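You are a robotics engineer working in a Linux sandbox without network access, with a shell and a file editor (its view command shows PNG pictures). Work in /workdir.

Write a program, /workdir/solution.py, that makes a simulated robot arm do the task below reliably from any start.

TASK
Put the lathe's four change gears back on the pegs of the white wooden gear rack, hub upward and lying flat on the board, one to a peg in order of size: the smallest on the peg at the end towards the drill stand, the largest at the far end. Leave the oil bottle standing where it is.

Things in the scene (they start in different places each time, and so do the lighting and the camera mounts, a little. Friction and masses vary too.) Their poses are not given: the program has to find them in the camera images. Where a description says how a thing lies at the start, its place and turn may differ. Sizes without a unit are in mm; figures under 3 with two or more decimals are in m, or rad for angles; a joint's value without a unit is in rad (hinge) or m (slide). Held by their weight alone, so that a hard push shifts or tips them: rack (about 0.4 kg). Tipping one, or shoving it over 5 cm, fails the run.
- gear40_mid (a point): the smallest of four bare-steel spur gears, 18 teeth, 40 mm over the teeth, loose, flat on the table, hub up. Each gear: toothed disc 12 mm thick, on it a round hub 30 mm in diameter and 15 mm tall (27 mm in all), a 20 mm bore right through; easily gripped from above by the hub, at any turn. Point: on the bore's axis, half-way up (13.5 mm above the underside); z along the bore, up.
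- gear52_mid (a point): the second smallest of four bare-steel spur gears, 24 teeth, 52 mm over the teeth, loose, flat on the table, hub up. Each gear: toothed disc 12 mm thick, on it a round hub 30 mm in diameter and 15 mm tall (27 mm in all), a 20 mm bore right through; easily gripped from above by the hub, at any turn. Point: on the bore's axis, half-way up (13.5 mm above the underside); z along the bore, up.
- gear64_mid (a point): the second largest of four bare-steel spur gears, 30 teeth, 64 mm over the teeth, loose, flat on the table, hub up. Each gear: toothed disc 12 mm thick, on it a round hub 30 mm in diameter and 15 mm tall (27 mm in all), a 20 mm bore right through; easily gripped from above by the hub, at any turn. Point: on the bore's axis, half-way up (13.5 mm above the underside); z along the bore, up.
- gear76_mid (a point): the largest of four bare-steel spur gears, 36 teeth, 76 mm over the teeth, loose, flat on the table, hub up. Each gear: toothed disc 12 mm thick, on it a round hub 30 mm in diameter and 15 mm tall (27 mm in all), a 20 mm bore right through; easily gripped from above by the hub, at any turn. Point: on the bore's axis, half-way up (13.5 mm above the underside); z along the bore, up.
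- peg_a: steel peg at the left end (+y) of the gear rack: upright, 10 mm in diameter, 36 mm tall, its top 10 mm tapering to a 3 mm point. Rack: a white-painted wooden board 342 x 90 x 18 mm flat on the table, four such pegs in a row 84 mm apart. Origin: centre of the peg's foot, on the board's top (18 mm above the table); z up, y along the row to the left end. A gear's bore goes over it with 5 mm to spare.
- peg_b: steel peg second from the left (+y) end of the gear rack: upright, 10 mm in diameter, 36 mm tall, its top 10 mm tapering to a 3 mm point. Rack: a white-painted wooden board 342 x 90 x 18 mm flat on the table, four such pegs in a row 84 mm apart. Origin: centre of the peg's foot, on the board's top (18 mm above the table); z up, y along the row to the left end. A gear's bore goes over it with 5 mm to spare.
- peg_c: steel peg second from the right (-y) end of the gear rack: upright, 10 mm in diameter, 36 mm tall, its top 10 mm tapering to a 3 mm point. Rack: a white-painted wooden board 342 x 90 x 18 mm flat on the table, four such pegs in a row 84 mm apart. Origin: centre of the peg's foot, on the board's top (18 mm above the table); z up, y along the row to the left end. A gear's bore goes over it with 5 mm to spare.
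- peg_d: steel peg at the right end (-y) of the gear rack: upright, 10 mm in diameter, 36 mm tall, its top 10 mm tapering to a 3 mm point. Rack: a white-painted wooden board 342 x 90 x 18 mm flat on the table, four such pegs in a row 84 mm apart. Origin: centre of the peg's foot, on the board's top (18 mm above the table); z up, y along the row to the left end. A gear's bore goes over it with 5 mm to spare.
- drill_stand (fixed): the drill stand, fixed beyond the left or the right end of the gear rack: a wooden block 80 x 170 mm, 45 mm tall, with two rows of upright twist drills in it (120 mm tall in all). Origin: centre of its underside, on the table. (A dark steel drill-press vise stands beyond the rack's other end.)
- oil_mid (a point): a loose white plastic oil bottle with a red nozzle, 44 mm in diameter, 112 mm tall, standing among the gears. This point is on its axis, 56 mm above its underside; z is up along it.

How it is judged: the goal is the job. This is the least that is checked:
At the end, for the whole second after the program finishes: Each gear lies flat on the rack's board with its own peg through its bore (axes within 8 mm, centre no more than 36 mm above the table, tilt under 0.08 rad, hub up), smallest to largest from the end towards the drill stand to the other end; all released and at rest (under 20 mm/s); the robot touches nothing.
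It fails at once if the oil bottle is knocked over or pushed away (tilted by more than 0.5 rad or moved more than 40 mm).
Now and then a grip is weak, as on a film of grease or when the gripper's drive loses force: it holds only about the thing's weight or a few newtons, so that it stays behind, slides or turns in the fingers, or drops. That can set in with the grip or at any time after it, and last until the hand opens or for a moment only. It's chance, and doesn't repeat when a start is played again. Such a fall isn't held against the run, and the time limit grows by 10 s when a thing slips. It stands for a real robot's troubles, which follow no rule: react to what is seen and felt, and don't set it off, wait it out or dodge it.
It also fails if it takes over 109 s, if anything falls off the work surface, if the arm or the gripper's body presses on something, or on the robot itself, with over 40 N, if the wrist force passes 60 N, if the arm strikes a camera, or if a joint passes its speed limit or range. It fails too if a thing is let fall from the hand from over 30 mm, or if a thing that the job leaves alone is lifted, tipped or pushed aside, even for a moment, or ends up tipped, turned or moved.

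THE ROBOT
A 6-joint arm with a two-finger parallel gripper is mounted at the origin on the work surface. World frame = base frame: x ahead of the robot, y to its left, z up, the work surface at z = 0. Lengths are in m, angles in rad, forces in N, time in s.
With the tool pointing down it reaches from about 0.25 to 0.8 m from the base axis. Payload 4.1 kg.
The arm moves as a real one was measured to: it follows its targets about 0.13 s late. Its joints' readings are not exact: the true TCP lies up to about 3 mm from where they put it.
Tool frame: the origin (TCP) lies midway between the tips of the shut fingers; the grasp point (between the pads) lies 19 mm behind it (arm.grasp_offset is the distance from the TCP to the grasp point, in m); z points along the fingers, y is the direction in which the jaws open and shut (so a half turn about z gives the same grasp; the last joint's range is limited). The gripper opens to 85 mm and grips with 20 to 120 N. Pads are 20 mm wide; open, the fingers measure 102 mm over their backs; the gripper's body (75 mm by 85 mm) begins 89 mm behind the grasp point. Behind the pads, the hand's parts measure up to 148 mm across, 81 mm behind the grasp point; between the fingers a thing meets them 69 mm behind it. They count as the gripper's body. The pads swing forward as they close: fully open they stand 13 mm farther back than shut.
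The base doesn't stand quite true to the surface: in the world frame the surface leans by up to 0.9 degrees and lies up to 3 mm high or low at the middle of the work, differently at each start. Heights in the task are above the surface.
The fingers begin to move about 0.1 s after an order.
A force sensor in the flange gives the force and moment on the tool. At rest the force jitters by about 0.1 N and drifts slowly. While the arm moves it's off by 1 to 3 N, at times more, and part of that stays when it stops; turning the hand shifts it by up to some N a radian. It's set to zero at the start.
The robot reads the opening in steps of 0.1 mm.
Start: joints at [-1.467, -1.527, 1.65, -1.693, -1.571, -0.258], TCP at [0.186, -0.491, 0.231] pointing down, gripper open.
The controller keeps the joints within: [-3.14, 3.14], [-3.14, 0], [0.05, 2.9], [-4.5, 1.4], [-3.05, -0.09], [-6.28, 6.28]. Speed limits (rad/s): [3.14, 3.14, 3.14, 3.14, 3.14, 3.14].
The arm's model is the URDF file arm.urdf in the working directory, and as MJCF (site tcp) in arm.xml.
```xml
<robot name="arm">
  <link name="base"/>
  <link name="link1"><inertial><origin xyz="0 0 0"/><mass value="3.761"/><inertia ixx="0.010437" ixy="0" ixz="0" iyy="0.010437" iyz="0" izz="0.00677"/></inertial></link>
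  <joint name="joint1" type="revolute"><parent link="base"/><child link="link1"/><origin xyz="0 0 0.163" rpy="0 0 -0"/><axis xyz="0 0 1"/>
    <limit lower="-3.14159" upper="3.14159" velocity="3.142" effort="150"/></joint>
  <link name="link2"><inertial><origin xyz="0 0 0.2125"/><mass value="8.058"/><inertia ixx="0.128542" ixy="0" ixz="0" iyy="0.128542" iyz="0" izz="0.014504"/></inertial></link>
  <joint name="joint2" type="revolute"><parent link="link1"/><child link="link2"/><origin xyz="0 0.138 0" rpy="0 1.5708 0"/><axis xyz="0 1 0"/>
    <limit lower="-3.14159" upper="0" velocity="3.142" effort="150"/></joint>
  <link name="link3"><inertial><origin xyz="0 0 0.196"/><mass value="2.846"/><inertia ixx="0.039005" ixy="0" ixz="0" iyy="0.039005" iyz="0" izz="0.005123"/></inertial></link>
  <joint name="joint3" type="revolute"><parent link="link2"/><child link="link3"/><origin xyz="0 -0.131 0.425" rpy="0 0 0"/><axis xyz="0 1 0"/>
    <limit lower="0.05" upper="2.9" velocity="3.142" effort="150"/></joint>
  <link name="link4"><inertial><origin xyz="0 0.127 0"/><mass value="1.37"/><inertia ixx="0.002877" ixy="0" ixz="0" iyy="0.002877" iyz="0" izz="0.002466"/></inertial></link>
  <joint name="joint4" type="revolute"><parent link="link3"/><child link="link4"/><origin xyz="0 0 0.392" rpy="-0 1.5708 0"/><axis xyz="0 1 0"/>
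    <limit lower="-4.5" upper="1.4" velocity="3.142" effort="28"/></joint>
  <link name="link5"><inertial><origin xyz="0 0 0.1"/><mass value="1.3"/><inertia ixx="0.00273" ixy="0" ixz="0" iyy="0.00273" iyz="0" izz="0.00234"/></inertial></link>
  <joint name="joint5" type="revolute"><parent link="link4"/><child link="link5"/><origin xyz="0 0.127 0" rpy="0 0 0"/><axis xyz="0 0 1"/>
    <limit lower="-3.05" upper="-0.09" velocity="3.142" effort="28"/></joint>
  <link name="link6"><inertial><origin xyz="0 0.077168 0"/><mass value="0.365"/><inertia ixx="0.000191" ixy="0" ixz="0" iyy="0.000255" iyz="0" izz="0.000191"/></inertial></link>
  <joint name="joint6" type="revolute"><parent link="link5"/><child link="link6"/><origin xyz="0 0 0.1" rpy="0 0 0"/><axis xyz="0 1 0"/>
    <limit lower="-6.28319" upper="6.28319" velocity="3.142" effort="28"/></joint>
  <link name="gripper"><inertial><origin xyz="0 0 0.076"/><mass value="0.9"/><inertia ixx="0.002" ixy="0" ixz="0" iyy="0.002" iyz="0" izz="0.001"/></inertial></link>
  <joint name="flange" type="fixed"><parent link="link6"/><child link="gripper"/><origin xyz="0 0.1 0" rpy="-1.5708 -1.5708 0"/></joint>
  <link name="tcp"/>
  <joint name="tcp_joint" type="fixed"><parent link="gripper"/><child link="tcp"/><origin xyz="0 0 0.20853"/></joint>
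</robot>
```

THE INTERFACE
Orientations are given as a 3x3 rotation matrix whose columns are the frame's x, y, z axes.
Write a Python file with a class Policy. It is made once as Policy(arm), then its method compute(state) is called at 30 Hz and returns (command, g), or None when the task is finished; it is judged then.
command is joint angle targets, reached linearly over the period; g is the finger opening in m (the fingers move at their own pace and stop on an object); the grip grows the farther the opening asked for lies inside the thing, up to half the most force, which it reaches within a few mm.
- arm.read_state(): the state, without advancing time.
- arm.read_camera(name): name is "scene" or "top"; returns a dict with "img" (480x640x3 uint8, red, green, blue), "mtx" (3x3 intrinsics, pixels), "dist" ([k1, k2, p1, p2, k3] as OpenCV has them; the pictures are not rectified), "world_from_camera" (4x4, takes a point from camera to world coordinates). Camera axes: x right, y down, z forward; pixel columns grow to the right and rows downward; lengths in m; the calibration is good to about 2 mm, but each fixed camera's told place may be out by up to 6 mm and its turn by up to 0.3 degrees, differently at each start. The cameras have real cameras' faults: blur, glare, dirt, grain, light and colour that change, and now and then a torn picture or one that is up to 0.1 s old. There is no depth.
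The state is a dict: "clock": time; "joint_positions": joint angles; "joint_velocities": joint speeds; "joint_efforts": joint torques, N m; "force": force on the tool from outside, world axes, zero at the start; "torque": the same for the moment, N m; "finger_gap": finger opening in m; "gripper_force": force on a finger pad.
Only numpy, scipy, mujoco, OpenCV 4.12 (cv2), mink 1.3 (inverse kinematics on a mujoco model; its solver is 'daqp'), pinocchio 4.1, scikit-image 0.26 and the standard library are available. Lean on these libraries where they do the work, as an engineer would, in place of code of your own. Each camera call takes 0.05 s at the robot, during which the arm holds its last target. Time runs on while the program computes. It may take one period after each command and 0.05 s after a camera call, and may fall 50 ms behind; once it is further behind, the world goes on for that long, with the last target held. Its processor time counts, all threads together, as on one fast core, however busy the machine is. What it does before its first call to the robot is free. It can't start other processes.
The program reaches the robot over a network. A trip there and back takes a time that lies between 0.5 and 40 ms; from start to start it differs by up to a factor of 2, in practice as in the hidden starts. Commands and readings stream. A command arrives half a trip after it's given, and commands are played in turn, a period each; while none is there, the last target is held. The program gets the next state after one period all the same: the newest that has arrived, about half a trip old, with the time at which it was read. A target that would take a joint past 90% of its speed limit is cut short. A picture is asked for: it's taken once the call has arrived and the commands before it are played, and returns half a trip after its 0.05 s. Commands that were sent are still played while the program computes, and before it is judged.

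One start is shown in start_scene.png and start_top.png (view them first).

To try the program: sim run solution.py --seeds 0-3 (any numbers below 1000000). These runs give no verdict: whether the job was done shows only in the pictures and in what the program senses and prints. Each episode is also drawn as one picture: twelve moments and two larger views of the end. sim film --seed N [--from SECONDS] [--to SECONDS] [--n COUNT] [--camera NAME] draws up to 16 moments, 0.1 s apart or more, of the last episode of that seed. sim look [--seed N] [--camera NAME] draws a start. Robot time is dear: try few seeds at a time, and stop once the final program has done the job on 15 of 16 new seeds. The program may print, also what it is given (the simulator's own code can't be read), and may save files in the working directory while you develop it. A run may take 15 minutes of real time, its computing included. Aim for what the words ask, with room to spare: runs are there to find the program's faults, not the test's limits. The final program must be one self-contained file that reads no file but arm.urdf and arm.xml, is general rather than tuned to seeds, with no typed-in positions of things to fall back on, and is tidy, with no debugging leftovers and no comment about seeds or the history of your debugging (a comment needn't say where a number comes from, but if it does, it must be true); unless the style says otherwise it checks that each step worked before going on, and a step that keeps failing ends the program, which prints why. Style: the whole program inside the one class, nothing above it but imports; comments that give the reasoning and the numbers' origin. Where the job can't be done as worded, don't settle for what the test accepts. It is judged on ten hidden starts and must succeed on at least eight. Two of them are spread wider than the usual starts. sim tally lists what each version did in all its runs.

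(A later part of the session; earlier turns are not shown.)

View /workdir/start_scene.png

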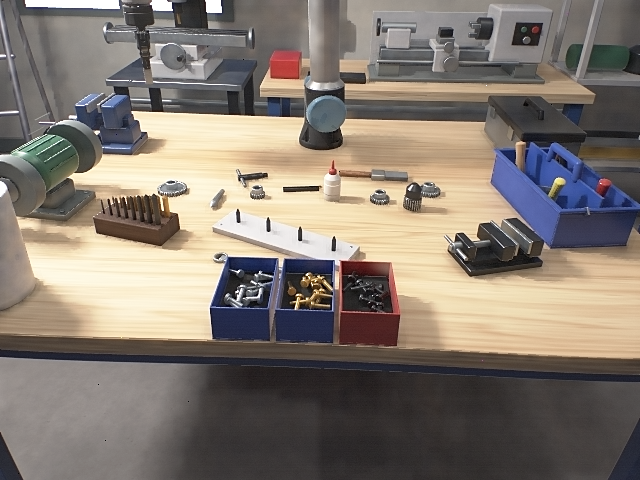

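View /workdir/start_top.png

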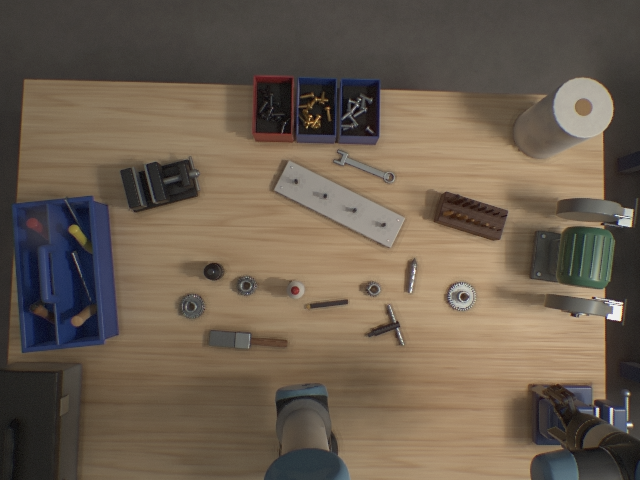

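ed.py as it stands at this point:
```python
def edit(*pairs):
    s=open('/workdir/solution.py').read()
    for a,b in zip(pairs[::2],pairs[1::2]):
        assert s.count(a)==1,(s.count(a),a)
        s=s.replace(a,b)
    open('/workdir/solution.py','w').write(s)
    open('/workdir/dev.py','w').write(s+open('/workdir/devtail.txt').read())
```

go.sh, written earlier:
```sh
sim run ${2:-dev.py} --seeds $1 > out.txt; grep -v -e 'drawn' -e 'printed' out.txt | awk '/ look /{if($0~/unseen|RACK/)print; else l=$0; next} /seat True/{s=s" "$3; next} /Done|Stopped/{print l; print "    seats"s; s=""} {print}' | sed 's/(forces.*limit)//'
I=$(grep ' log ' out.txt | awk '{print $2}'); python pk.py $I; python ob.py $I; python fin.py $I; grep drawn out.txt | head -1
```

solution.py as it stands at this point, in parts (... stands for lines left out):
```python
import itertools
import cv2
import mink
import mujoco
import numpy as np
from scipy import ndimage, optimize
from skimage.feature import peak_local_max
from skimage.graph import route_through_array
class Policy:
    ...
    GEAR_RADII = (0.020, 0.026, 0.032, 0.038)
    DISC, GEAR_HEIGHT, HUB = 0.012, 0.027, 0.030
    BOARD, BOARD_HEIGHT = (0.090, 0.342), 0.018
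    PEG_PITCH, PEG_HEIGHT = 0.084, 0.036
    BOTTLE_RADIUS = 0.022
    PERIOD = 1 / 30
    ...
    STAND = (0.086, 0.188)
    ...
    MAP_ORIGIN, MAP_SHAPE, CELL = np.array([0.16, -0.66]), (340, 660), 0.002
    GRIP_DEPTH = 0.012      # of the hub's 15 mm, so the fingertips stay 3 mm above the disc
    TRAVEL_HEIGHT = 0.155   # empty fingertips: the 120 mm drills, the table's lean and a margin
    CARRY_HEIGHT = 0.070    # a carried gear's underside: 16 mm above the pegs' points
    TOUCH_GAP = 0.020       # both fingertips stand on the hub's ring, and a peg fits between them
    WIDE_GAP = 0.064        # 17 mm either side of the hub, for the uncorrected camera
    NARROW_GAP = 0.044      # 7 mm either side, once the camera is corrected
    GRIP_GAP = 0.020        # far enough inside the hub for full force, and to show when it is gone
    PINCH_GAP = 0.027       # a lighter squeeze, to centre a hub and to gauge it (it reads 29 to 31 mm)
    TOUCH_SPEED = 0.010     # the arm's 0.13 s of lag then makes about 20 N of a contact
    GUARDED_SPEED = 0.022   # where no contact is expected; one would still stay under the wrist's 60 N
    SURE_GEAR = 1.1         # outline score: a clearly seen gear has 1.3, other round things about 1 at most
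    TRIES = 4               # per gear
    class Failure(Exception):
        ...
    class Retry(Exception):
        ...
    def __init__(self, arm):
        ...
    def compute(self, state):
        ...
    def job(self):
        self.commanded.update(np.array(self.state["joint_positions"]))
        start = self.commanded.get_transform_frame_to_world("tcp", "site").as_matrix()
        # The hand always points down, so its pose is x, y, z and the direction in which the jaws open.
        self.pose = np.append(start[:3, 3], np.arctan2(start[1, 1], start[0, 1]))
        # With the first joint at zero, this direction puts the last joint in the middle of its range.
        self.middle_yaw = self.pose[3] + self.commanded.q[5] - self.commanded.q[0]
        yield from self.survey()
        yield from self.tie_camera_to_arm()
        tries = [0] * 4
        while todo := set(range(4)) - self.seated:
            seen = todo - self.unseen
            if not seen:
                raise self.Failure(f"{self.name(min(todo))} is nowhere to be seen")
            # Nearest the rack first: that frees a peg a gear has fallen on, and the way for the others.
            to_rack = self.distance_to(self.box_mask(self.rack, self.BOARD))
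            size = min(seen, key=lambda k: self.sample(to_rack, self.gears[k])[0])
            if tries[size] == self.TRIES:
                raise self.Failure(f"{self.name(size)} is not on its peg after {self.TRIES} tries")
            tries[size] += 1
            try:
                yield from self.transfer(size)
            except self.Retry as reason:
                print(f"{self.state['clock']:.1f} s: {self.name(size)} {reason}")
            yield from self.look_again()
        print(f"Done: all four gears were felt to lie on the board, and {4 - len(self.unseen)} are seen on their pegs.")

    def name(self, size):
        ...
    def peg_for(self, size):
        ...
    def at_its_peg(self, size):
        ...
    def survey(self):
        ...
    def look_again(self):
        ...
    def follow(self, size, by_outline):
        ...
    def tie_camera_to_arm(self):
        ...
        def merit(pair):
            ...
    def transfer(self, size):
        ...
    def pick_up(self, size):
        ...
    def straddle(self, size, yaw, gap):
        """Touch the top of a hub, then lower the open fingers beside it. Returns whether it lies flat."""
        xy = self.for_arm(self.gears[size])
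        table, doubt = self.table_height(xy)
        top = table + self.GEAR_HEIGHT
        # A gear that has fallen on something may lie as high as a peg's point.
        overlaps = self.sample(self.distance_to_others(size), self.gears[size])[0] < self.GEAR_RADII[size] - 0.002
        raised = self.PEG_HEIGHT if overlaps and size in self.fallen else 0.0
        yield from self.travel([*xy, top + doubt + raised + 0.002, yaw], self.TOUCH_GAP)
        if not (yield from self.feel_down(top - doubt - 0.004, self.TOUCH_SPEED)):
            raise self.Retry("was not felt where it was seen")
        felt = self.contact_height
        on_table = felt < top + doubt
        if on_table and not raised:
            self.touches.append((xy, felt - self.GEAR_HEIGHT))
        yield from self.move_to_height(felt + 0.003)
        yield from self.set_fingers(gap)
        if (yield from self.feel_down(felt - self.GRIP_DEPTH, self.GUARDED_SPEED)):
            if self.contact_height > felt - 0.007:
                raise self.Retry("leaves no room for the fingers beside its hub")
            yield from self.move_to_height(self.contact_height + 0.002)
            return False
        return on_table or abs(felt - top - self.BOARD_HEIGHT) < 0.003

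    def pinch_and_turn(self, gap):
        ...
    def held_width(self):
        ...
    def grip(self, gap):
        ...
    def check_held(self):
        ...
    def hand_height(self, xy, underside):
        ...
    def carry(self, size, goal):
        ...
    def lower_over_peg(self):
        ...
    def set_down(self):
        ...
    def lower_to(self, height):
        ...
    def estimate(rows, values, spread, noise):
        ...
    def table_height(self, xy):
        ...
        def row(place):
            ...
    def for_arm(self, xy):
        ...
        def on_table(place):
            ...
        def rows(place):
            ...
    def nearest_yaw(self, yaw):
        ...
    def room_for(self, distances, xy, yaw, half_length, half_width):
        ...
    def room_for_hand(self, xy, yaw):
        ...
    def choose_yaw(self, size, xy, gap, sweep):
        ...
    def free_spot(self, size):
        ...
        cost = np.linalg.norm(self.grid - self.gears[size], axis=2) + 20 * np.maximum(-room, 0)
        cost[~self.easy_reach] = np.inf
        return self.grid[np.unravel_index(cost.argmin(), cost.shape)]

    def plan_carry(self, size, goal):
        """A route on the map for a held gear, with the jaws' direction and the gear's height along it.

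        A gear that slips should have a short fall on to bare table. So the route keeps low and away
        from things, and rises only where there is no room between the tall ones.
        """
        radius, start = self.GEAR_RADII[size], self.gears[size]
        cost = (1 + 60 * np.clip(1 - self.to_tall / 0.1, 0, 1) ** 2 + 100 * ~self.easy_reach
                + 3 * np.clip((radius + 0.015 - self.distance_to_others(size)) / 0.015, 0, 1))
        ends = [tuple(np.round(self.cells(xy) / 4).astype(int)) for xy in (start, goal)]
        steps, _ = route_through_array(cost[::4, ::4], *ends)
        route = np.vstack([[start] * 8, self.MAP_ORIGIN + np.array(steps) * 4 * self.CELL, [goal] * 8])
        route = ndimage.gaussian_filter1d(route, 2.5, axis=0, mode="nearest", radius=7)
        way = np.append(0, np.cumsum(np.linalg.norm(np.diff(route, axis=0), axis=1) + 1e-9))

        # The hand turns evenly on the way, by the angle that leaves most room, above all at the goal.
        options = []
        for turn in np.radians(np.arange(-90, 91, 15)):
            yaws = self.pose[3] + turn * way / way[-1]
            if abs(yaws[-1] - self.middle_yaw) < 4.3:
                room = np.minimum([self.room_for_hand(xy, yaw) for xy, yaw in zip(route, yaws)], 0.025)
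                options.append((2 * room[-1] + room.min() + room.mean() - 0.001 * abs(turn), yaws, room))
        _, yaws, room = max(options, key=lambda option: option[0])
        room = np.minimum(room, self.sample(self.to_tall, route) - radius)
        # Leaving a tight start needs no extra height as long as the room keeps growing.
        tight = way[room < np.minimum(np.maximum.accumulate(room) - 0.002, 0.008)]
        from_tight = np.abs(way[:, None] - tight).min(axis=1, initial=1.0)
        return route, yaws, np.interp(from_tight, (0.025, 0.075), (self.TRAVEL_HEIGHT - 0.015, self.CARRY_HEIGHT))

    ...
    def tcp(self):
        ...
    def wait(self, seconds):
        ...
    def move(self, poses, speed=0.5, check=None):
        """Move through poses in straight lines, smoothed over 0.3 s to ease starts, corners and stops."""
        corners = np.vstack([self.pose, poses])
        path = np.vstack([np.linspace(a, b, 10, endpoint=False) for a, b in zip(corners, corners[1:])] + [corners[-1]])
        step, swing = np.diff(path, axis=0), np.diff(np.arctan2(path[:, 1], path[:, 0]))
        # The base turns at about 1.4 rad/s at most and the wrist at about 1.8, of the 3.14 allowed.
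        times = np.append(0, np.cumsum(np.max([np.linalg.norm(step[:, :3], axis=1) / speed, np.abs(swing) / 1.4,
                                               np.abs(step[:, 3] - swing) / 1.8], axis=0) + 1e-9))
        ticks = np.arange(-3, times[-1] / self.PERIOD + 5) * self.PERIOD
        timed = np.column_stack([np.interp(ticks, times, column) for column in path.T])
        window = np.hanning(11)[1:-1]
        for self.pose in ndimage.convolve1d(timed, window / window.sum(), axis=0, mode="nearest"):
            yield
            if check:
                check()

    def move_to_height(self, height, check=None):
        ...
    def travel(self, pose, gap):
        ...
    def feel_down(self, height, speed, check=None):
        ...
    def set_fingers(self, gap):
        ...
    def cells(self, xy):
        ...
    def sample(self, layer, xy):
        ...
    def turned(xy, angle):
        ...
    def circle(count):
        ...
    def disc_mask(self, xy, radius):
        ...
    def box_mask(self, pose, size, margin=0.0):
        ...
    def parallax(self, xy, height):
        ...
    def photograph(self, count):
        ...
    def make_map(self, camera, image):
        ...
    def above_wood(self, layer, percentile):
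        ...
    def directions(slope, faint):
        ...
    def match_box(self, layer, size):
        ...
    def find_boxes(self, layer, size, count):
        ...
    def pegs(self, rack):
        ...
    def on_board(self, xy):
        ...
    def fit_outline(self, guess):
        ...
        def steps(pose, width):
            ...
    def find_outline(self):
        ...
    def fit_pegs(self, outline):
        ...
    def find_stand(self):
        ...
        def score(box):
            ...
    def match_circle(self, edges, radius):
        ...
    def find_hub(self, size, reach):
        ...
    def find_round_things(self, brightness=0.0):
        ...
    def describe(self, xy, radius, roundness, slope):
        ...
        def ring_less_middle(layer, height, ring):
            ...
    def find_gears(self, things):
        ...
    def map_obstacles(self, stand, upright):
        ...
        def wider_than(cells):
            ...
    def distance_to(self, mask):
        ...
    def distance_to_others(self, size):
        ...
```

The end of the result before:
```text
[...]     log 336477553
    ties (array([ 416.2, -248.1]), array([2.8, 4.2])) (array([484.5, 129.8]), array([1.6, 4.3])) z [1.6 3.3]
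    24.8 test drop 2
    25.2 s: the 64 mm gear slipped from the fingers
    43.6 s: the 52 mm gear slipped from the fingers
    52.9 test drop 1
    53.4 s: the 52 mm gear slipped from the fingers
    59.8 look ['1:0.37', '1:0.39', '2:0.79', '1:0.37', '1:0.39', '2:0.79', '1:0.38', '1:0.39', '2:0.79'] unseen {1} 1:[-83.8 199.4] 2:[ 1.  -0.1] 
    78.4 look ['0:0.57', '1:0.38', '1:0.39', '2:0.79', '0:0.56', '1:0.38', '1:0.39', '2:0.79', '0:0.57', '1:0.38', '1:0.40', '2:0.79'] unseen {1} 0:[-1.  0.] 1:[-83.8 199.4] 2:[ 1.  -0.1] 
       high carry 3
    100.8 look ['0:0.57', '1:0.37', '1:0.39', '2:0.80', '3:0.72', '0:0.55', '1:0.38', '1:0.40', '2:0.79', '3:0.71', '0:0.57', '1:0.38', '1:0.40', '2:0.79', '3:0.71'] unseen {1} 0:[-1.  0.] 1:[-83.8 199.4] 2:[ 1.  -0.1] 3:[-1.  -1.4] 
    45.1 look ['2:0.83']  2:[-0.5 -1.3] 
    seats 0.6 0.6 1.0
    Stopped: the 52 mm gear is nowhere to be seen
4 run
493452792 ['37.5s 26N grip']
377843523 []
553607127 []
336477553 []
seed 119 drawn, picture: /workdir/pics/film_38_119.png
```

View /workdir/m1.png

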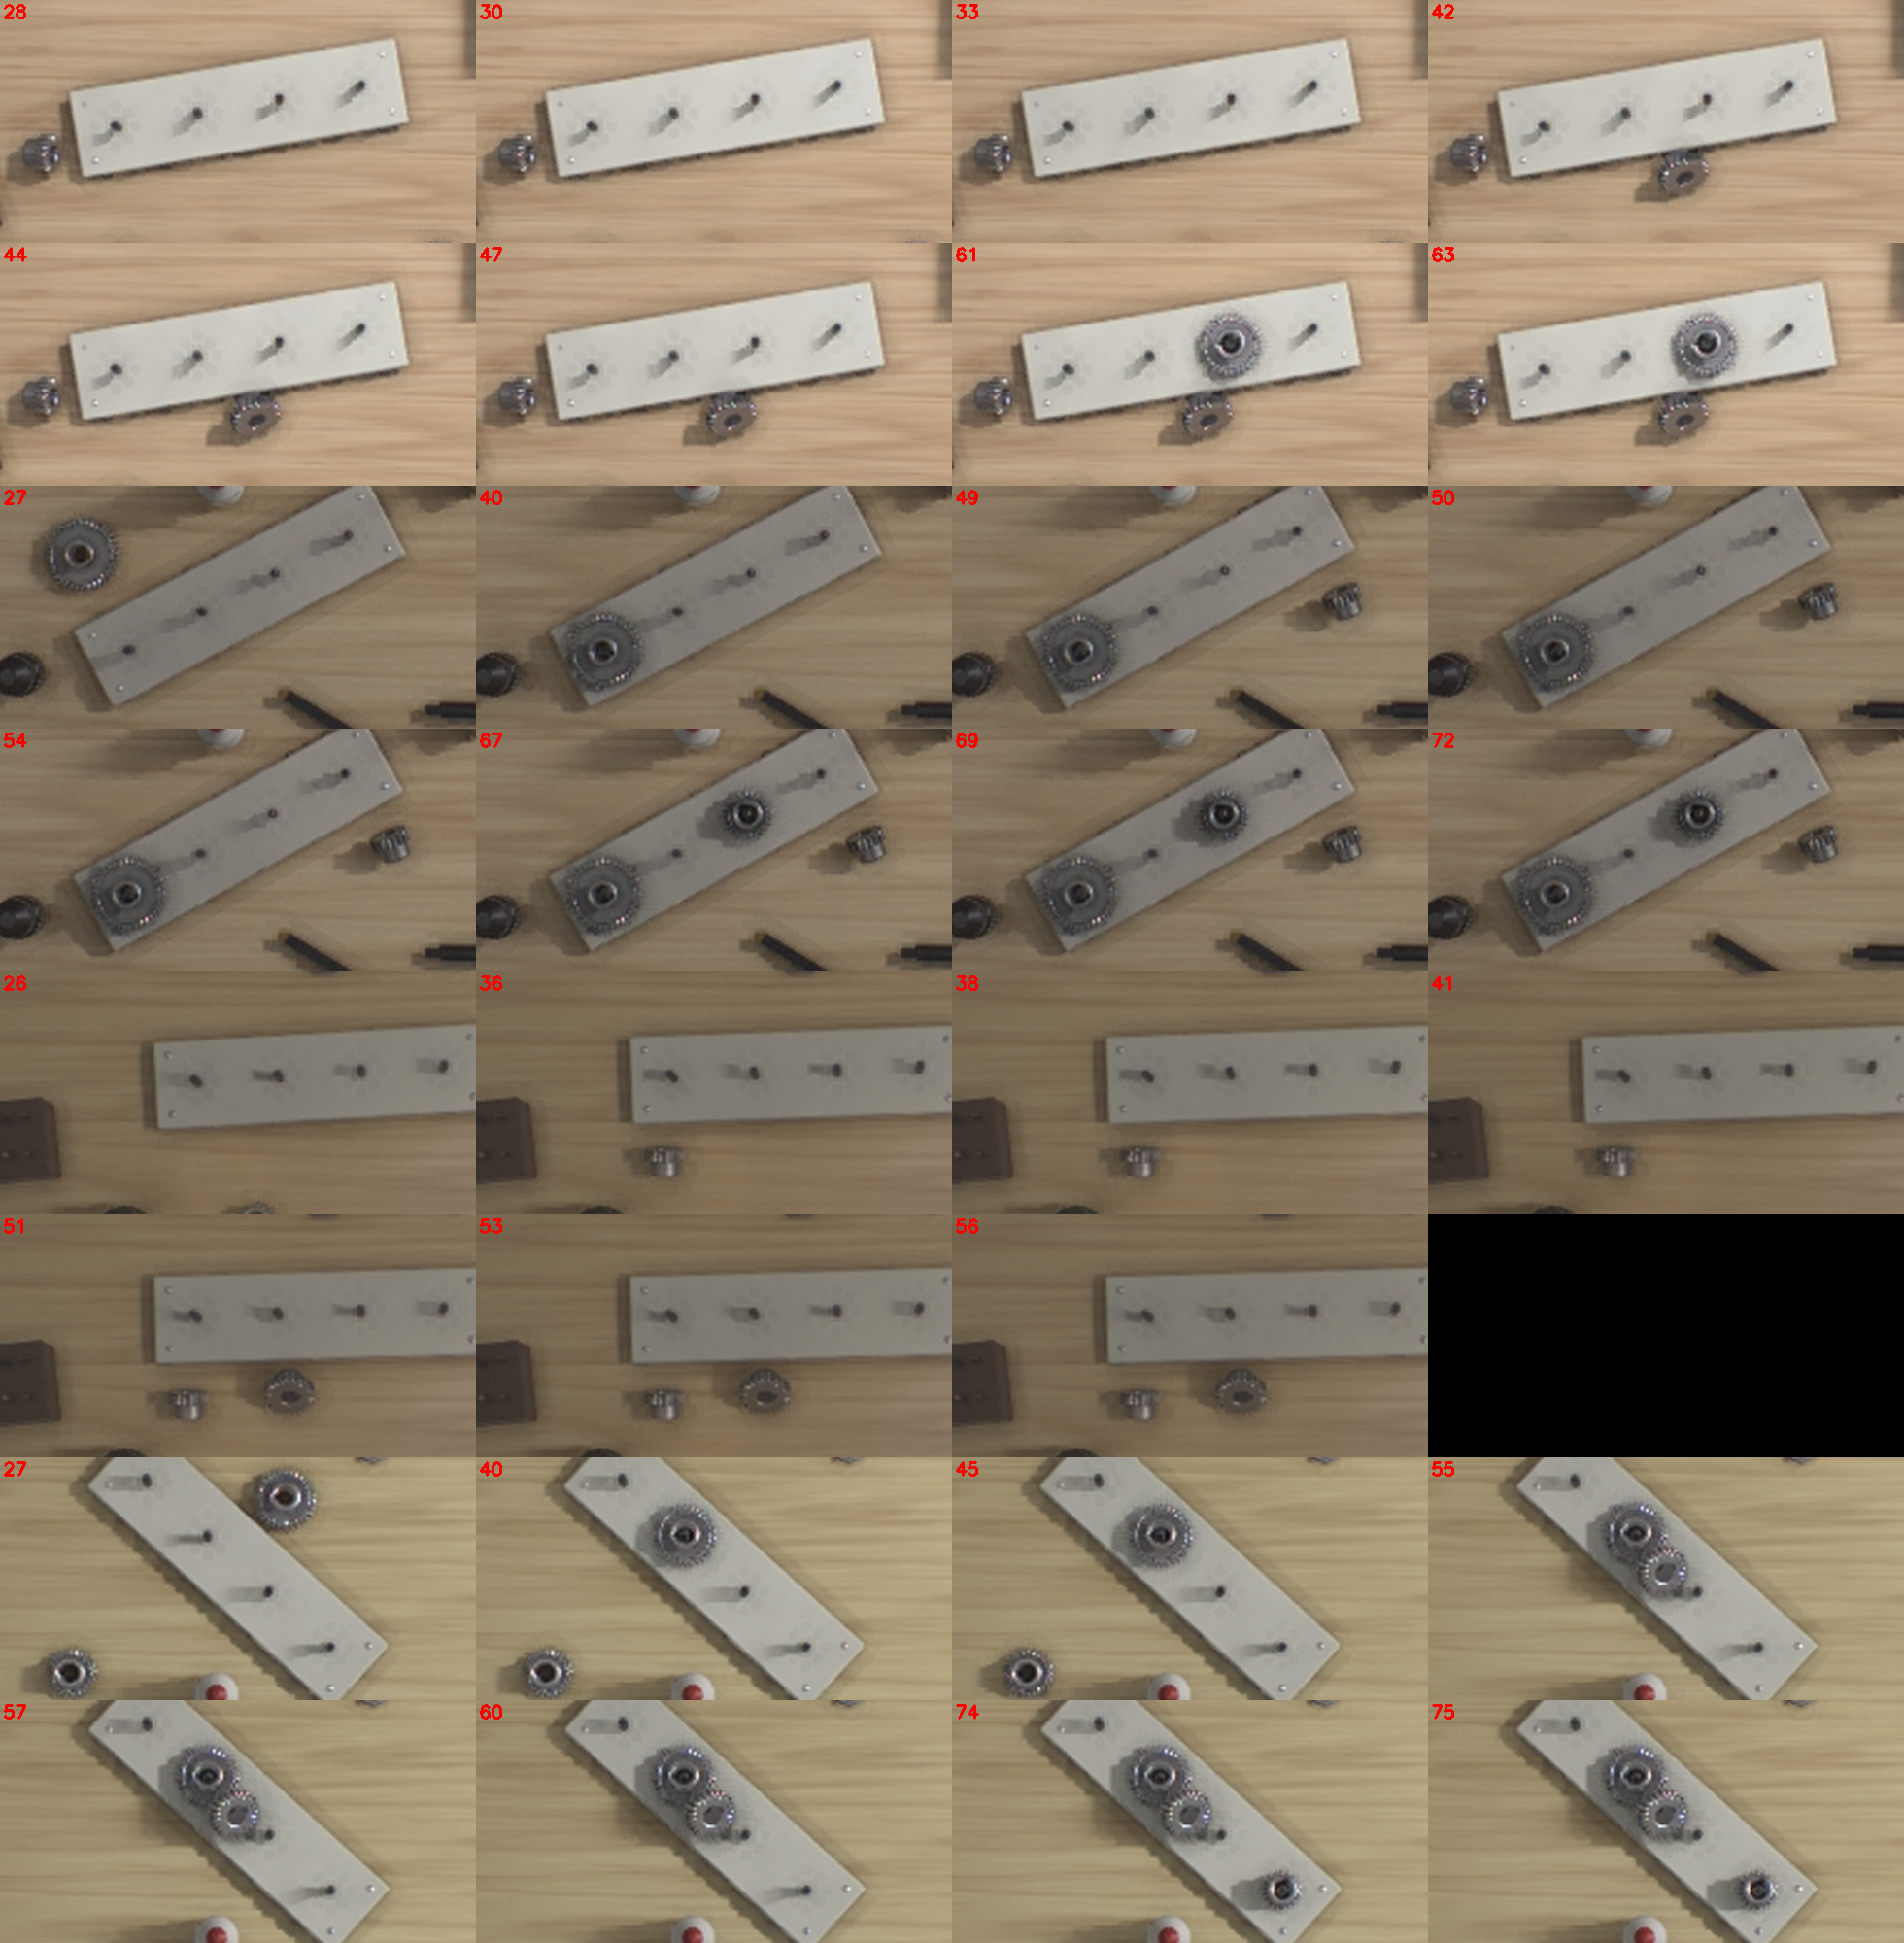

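```bash
cd /workdir; cat > weak.py <<'E'
import pickle,glob
n=0
for f in glob.glob('logs/[0-9]*.pkl'):
    L=pickle.load(open(f,'rb'))[0]; t0=None
    for a,r in zip(L,L[1:]):
        held='carry' in r[-1] or 'lower_' in r[-1]
        if held and t0 is None: t0=r[0]; n+=1; w=[]
        if held and r[13]<40: w.append((round(r[0]-t0,2),round(r[13])))
        if not held and t0 is not None:
            if w: print(f,'%.0f'%t0,'held %.1f'%(r[0]-t0),'weak from',w[0][0],'to',w[-1][0],[x[1] for x in w[:9]])
            t0=None
print(n,'carries')
E
python weak.py
python - <<'E'
from ed import edit
s=open('solution.py').read()
def between(a,b): i=s.index(a); return s[i:s.index(b,i)]
edit(between("            seen = todo - self.unseen","            # Nearest the rack first"),
'''            if lost := todo & self.unseen & self.fallen:
                raise self.Failure(f"{self.name(min(lost))} fell and is not seen lying hub up; it may have tipped over")
''',"size = min(seen, key","size = min(todo, key",
between("        # A gear that has fallen on something","        yield from self.travel([*xy, top"),
'''        # A fallen gear that overlaps something, or does not show its hub plainly, may stand higher.
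        raised = 0.0
        if size in self.fallen and (
                self.sample(self.distance_to_others(size), self.gears[size])[0] < self.GEAR_RADII[size] + 0.002
                or self.find_hub(size, 0.012)[0] < 0.55):
            raised = self.PEG_HEIGHT
''',
"3 * np.clip((radius + 0.015 - self.distance_to_others(size)) / 0.015, 0, 1))","6 * np.clip((radius + 0.03 - self.distance_to_others(size)) / 0.03, 0, 1))",
'''        A gear that slips should have a short fall on to bare table. So the route keeps low and away
        from things, and rises only where there is no room between the tall ones.''',
'''        A gear that slips should have a short fall on to bare table: on an edge it may tip over. So the
        route keeps low and away from things, and rises only where there is no room between tall ones.''',
"np.abs(swing) / 1.4","np.abs(swing) / 1.2","about 1.4 rad/s","about 1.2 rad/s")
E
sed -i 's/(.118,.078)/(.26,.26)/; s/and s.cur not in s.dropped:/and s.cur not in s.dropped and s.cur<2:/; s/if np.linalg.norm(s.tcp()/if .2<np.linalg.norm(s.tcp()/' droptail.txt; cat dev.py droptail.txt > drop.py; bash go.sh 119,121,125,141 drop.py
```

View /workdir/m0.png

```text
logs/733552223.pkl 48 held 0.3 weak from 0.13 to 0.3 [22, 12, 11, 11, 14, 17]
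logs/822025889.pkl 36 held 5.7 weak from 0.17 to 5.7 [14, 14, 14, 14, 18, 21, 22, 22, 22]
logs/460356365.pkl 27 held 0.3 weak from 0.2 to 0.3 [7, 7, 6, 9]
logs/460356365.pkl 36 held 1.8 weak from 1.6 to 1.77 [0, 0, 0, 0, 0, 0]
logs/460356365.pkl 55 held 1.8 weak from 1.5 to 1.8 [0, 0, 0, 0, 0, 0, 0, 0, 0]
logs/830595241.pkl 63 held 0.4 weak from 0.13 to 0.33 [20, 8, 8, 7, 6, 3, 0]
logs/553607127.pkl 24 held 0.6 weak from 0.47 to 0.53 [17, 8, 3]
logs/553607127.pkl 33 held 1.5 weak from 1.23 to 1.43 [2, 0, 0, 0, 0, 0, 0]
logs/553607127.pkl 47 held 2.5 weak from 2.17 to 2.5 [7, 0, 0, 0, 0, 0, 0, 0, 0]
logs/493452792.pkl 25 held 1.6 weak from 1.37 to 1.53 [1, 0, 0, 0, 0, 0]
logs/493452792.pkl 38 held 2.4 weak from 1.97 to 2.33 [0, 0, 0, 0, 0, 0, 0, 0, 0]
logs/336477553.pkl 23 held 2.3 weak from 2.13 to 2.3 [0, 0, 0, 0, 0, 0]
logs/336477553.pkl 43 held 0.3 weak from 0.17 to 0.3 [22, 21, 20, 18, 15]
logs/336477553.pkl 51 held 2.1 weak from 1.73 to 2.07 [1, 0, 0, 0, 0, 0, 0, 0, 0]
logs/272750428.pkl 22 held 1.4 weak from 1.23 to 1.4 [0, 0, 0, 0, 0, 0]
logs/272750428.pkl 41 held 2.6 weak from 2.27 to 2.53 [0, 0, 0, 0, 0, 0, 0, 0, 0]
logs/377843523.pkl 24 held 1.0 weak from 0.77 to 0.97 [7, 0, 0, 0, 0, 0, 0]
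logs/377843523.pkl 45 held 2.4 weak from 1.97 to 2.33 [6, 0, 0, 0, 0, 0, 0, 0, 0]
logs/117516603.pkl 25 held 2.4 weak from 1.97 to 2.37 [2, 0, 0, 0, 0, 0, 0, 0, 0]
logs/117516603.pkl 46 held 3.8 weak from 3.5 to 3.77 [6, 0, 0, 0, 0, 0, 0, 0, 0]
logs/292475406.pkl 24 held 2.2 weak from 1.97 to 2.13 [0, 0, 0, 0, 0, 0]
logs/292475406.pkl 44 held 2.3 weak from 0.97 to 2.27 [27, 27, 27, 27, 27, 27, 27, 27, 27]
logs/292475406.pkl 64 held 0.3 weak from 0.17 to 0.3 [27, 17, 15, 13, 19]
99 carries
seed 119: ran (77.83 s, 2.87 s of it while the program computed)
  peaks : {'wrist_N': 17.53, 'joint_speed': 0.57}
    log 957027125
    ties (array([ 409.6, -199.8]), array([ 0.5, -4.2])) (array([ 555.4, -423.8]), array([ 1.6, -6.4])) z [-2.5 -3.1]
    36.5 test drop 1
    36.9 s: the 52 mm gear slipped from the fingers
    75.9 look ['0:0.70', '1:0.75', '2:0.66', '3:0.63']  0:[ 1.  -2.7] 1:[1.2 0.5] 2:[-2.8 -0. ] 3:[0.4 0. ] 
    seats 0.9 0.9 0.6 0.7
    Done: all four gears were felt to lie on the board, and 4 are seen on their pegs.
seed 121: ran (87.74 s, 3.42 s of it while the program computed)
  peaks : {'wrist_N': 15.48, 'joint_speed': 0.65}
    log 841465313
    ties (array([ 373.5, -470.5]), array([8.7, 6.6])) (array([486.3, 223.5]), array([3.9, 7.2])) z [-2.  1.]
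    36.2 test drop 0
    36.6 s: the 40 mm gear slipped from the fingers
    56.6 test drop 1
    57.0 s: the 52 mm gear slipped from the fingers
    85.7 look ['0:0.61', '1:0.79', '2:0.74', '3:0.77']  0:[-0.3  0.3] 1:[-0.3 -0.9] 2:[ 0.4 -1.2] 3:[ 0.3 -2.2] 
    seats 0.8 0.7 0.7 0.6
    Done: all four gears were felt to lie on the board, and 4 are seen on their pegs.
seed 125: ran (89.13 s, 4.84 s of it while the program computed)
  peaks : {'wrist_N': 15.69, 'joint_speed': 0.6}
    log 17182810
    ties (array([ 381.8, -304.5]), array([5.5, 2.1])) (array([480.8, 128.5]), array([4.2, 2.2])) z [-3.  -0.8]
    36.3 s: the 52 mm gear slipped from the fingers
    43.8 test drop 1
    44.2 s: the 52 mm gear slipped from the fingers
    87.2 look ['0:0.75', '1:0.74', '2:0.72', '3:0.69']  0:[-0.8 -0.5] 1:[-0.6 -0.6] 2:[-0.  -0.6] 3:[-0.1 -0.4] 
    seats 1.6 1.5 1.4 1.2
    Done: all four gears were felt to lie on the board, and 4 are seen on their pegs.
seed 141: ran (99.45 s, 3.76 s of it while the program computed)
  peaks : {'wrist_N': 14.96, 'joint_speed': 0.57}
    log 800005101
    ties (array([ 416.2, -248.1]), array([2.8, 4.1])) (array([484.5, 129.8]), array([1.5, 4.3])) z [1.6 3.2]
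    34.5 test drop 1
    34.8 s: the 52 mm gear slipped from the fingers
    56.0 test drop 0
    56.4 s: the 40 mm gear slipped from the fingers
       high carry 3
    79.6 s: the 76 mm gear slipped from the fingers
       high carry 3
    97.5 look ['0:0.54', '1:0.79', '2:0.74', '3:0.65']  0:[-0.2 -0.7] 1:[-0.5 -1.2] 2:[-1.3 -1.3] 3:[-1.1 -1.4] 
    seats 0.6 0.7 0.5 0.9
    Done: all four gears were felt to lie on the board, and 4 are seen on their pegs.
4 run
957027125 ['35.4s 27N grip']
841465313 []
17182810 []
800005101 []
seed 119 drawn, picture: /workdir/pics/film_42_119.png
```

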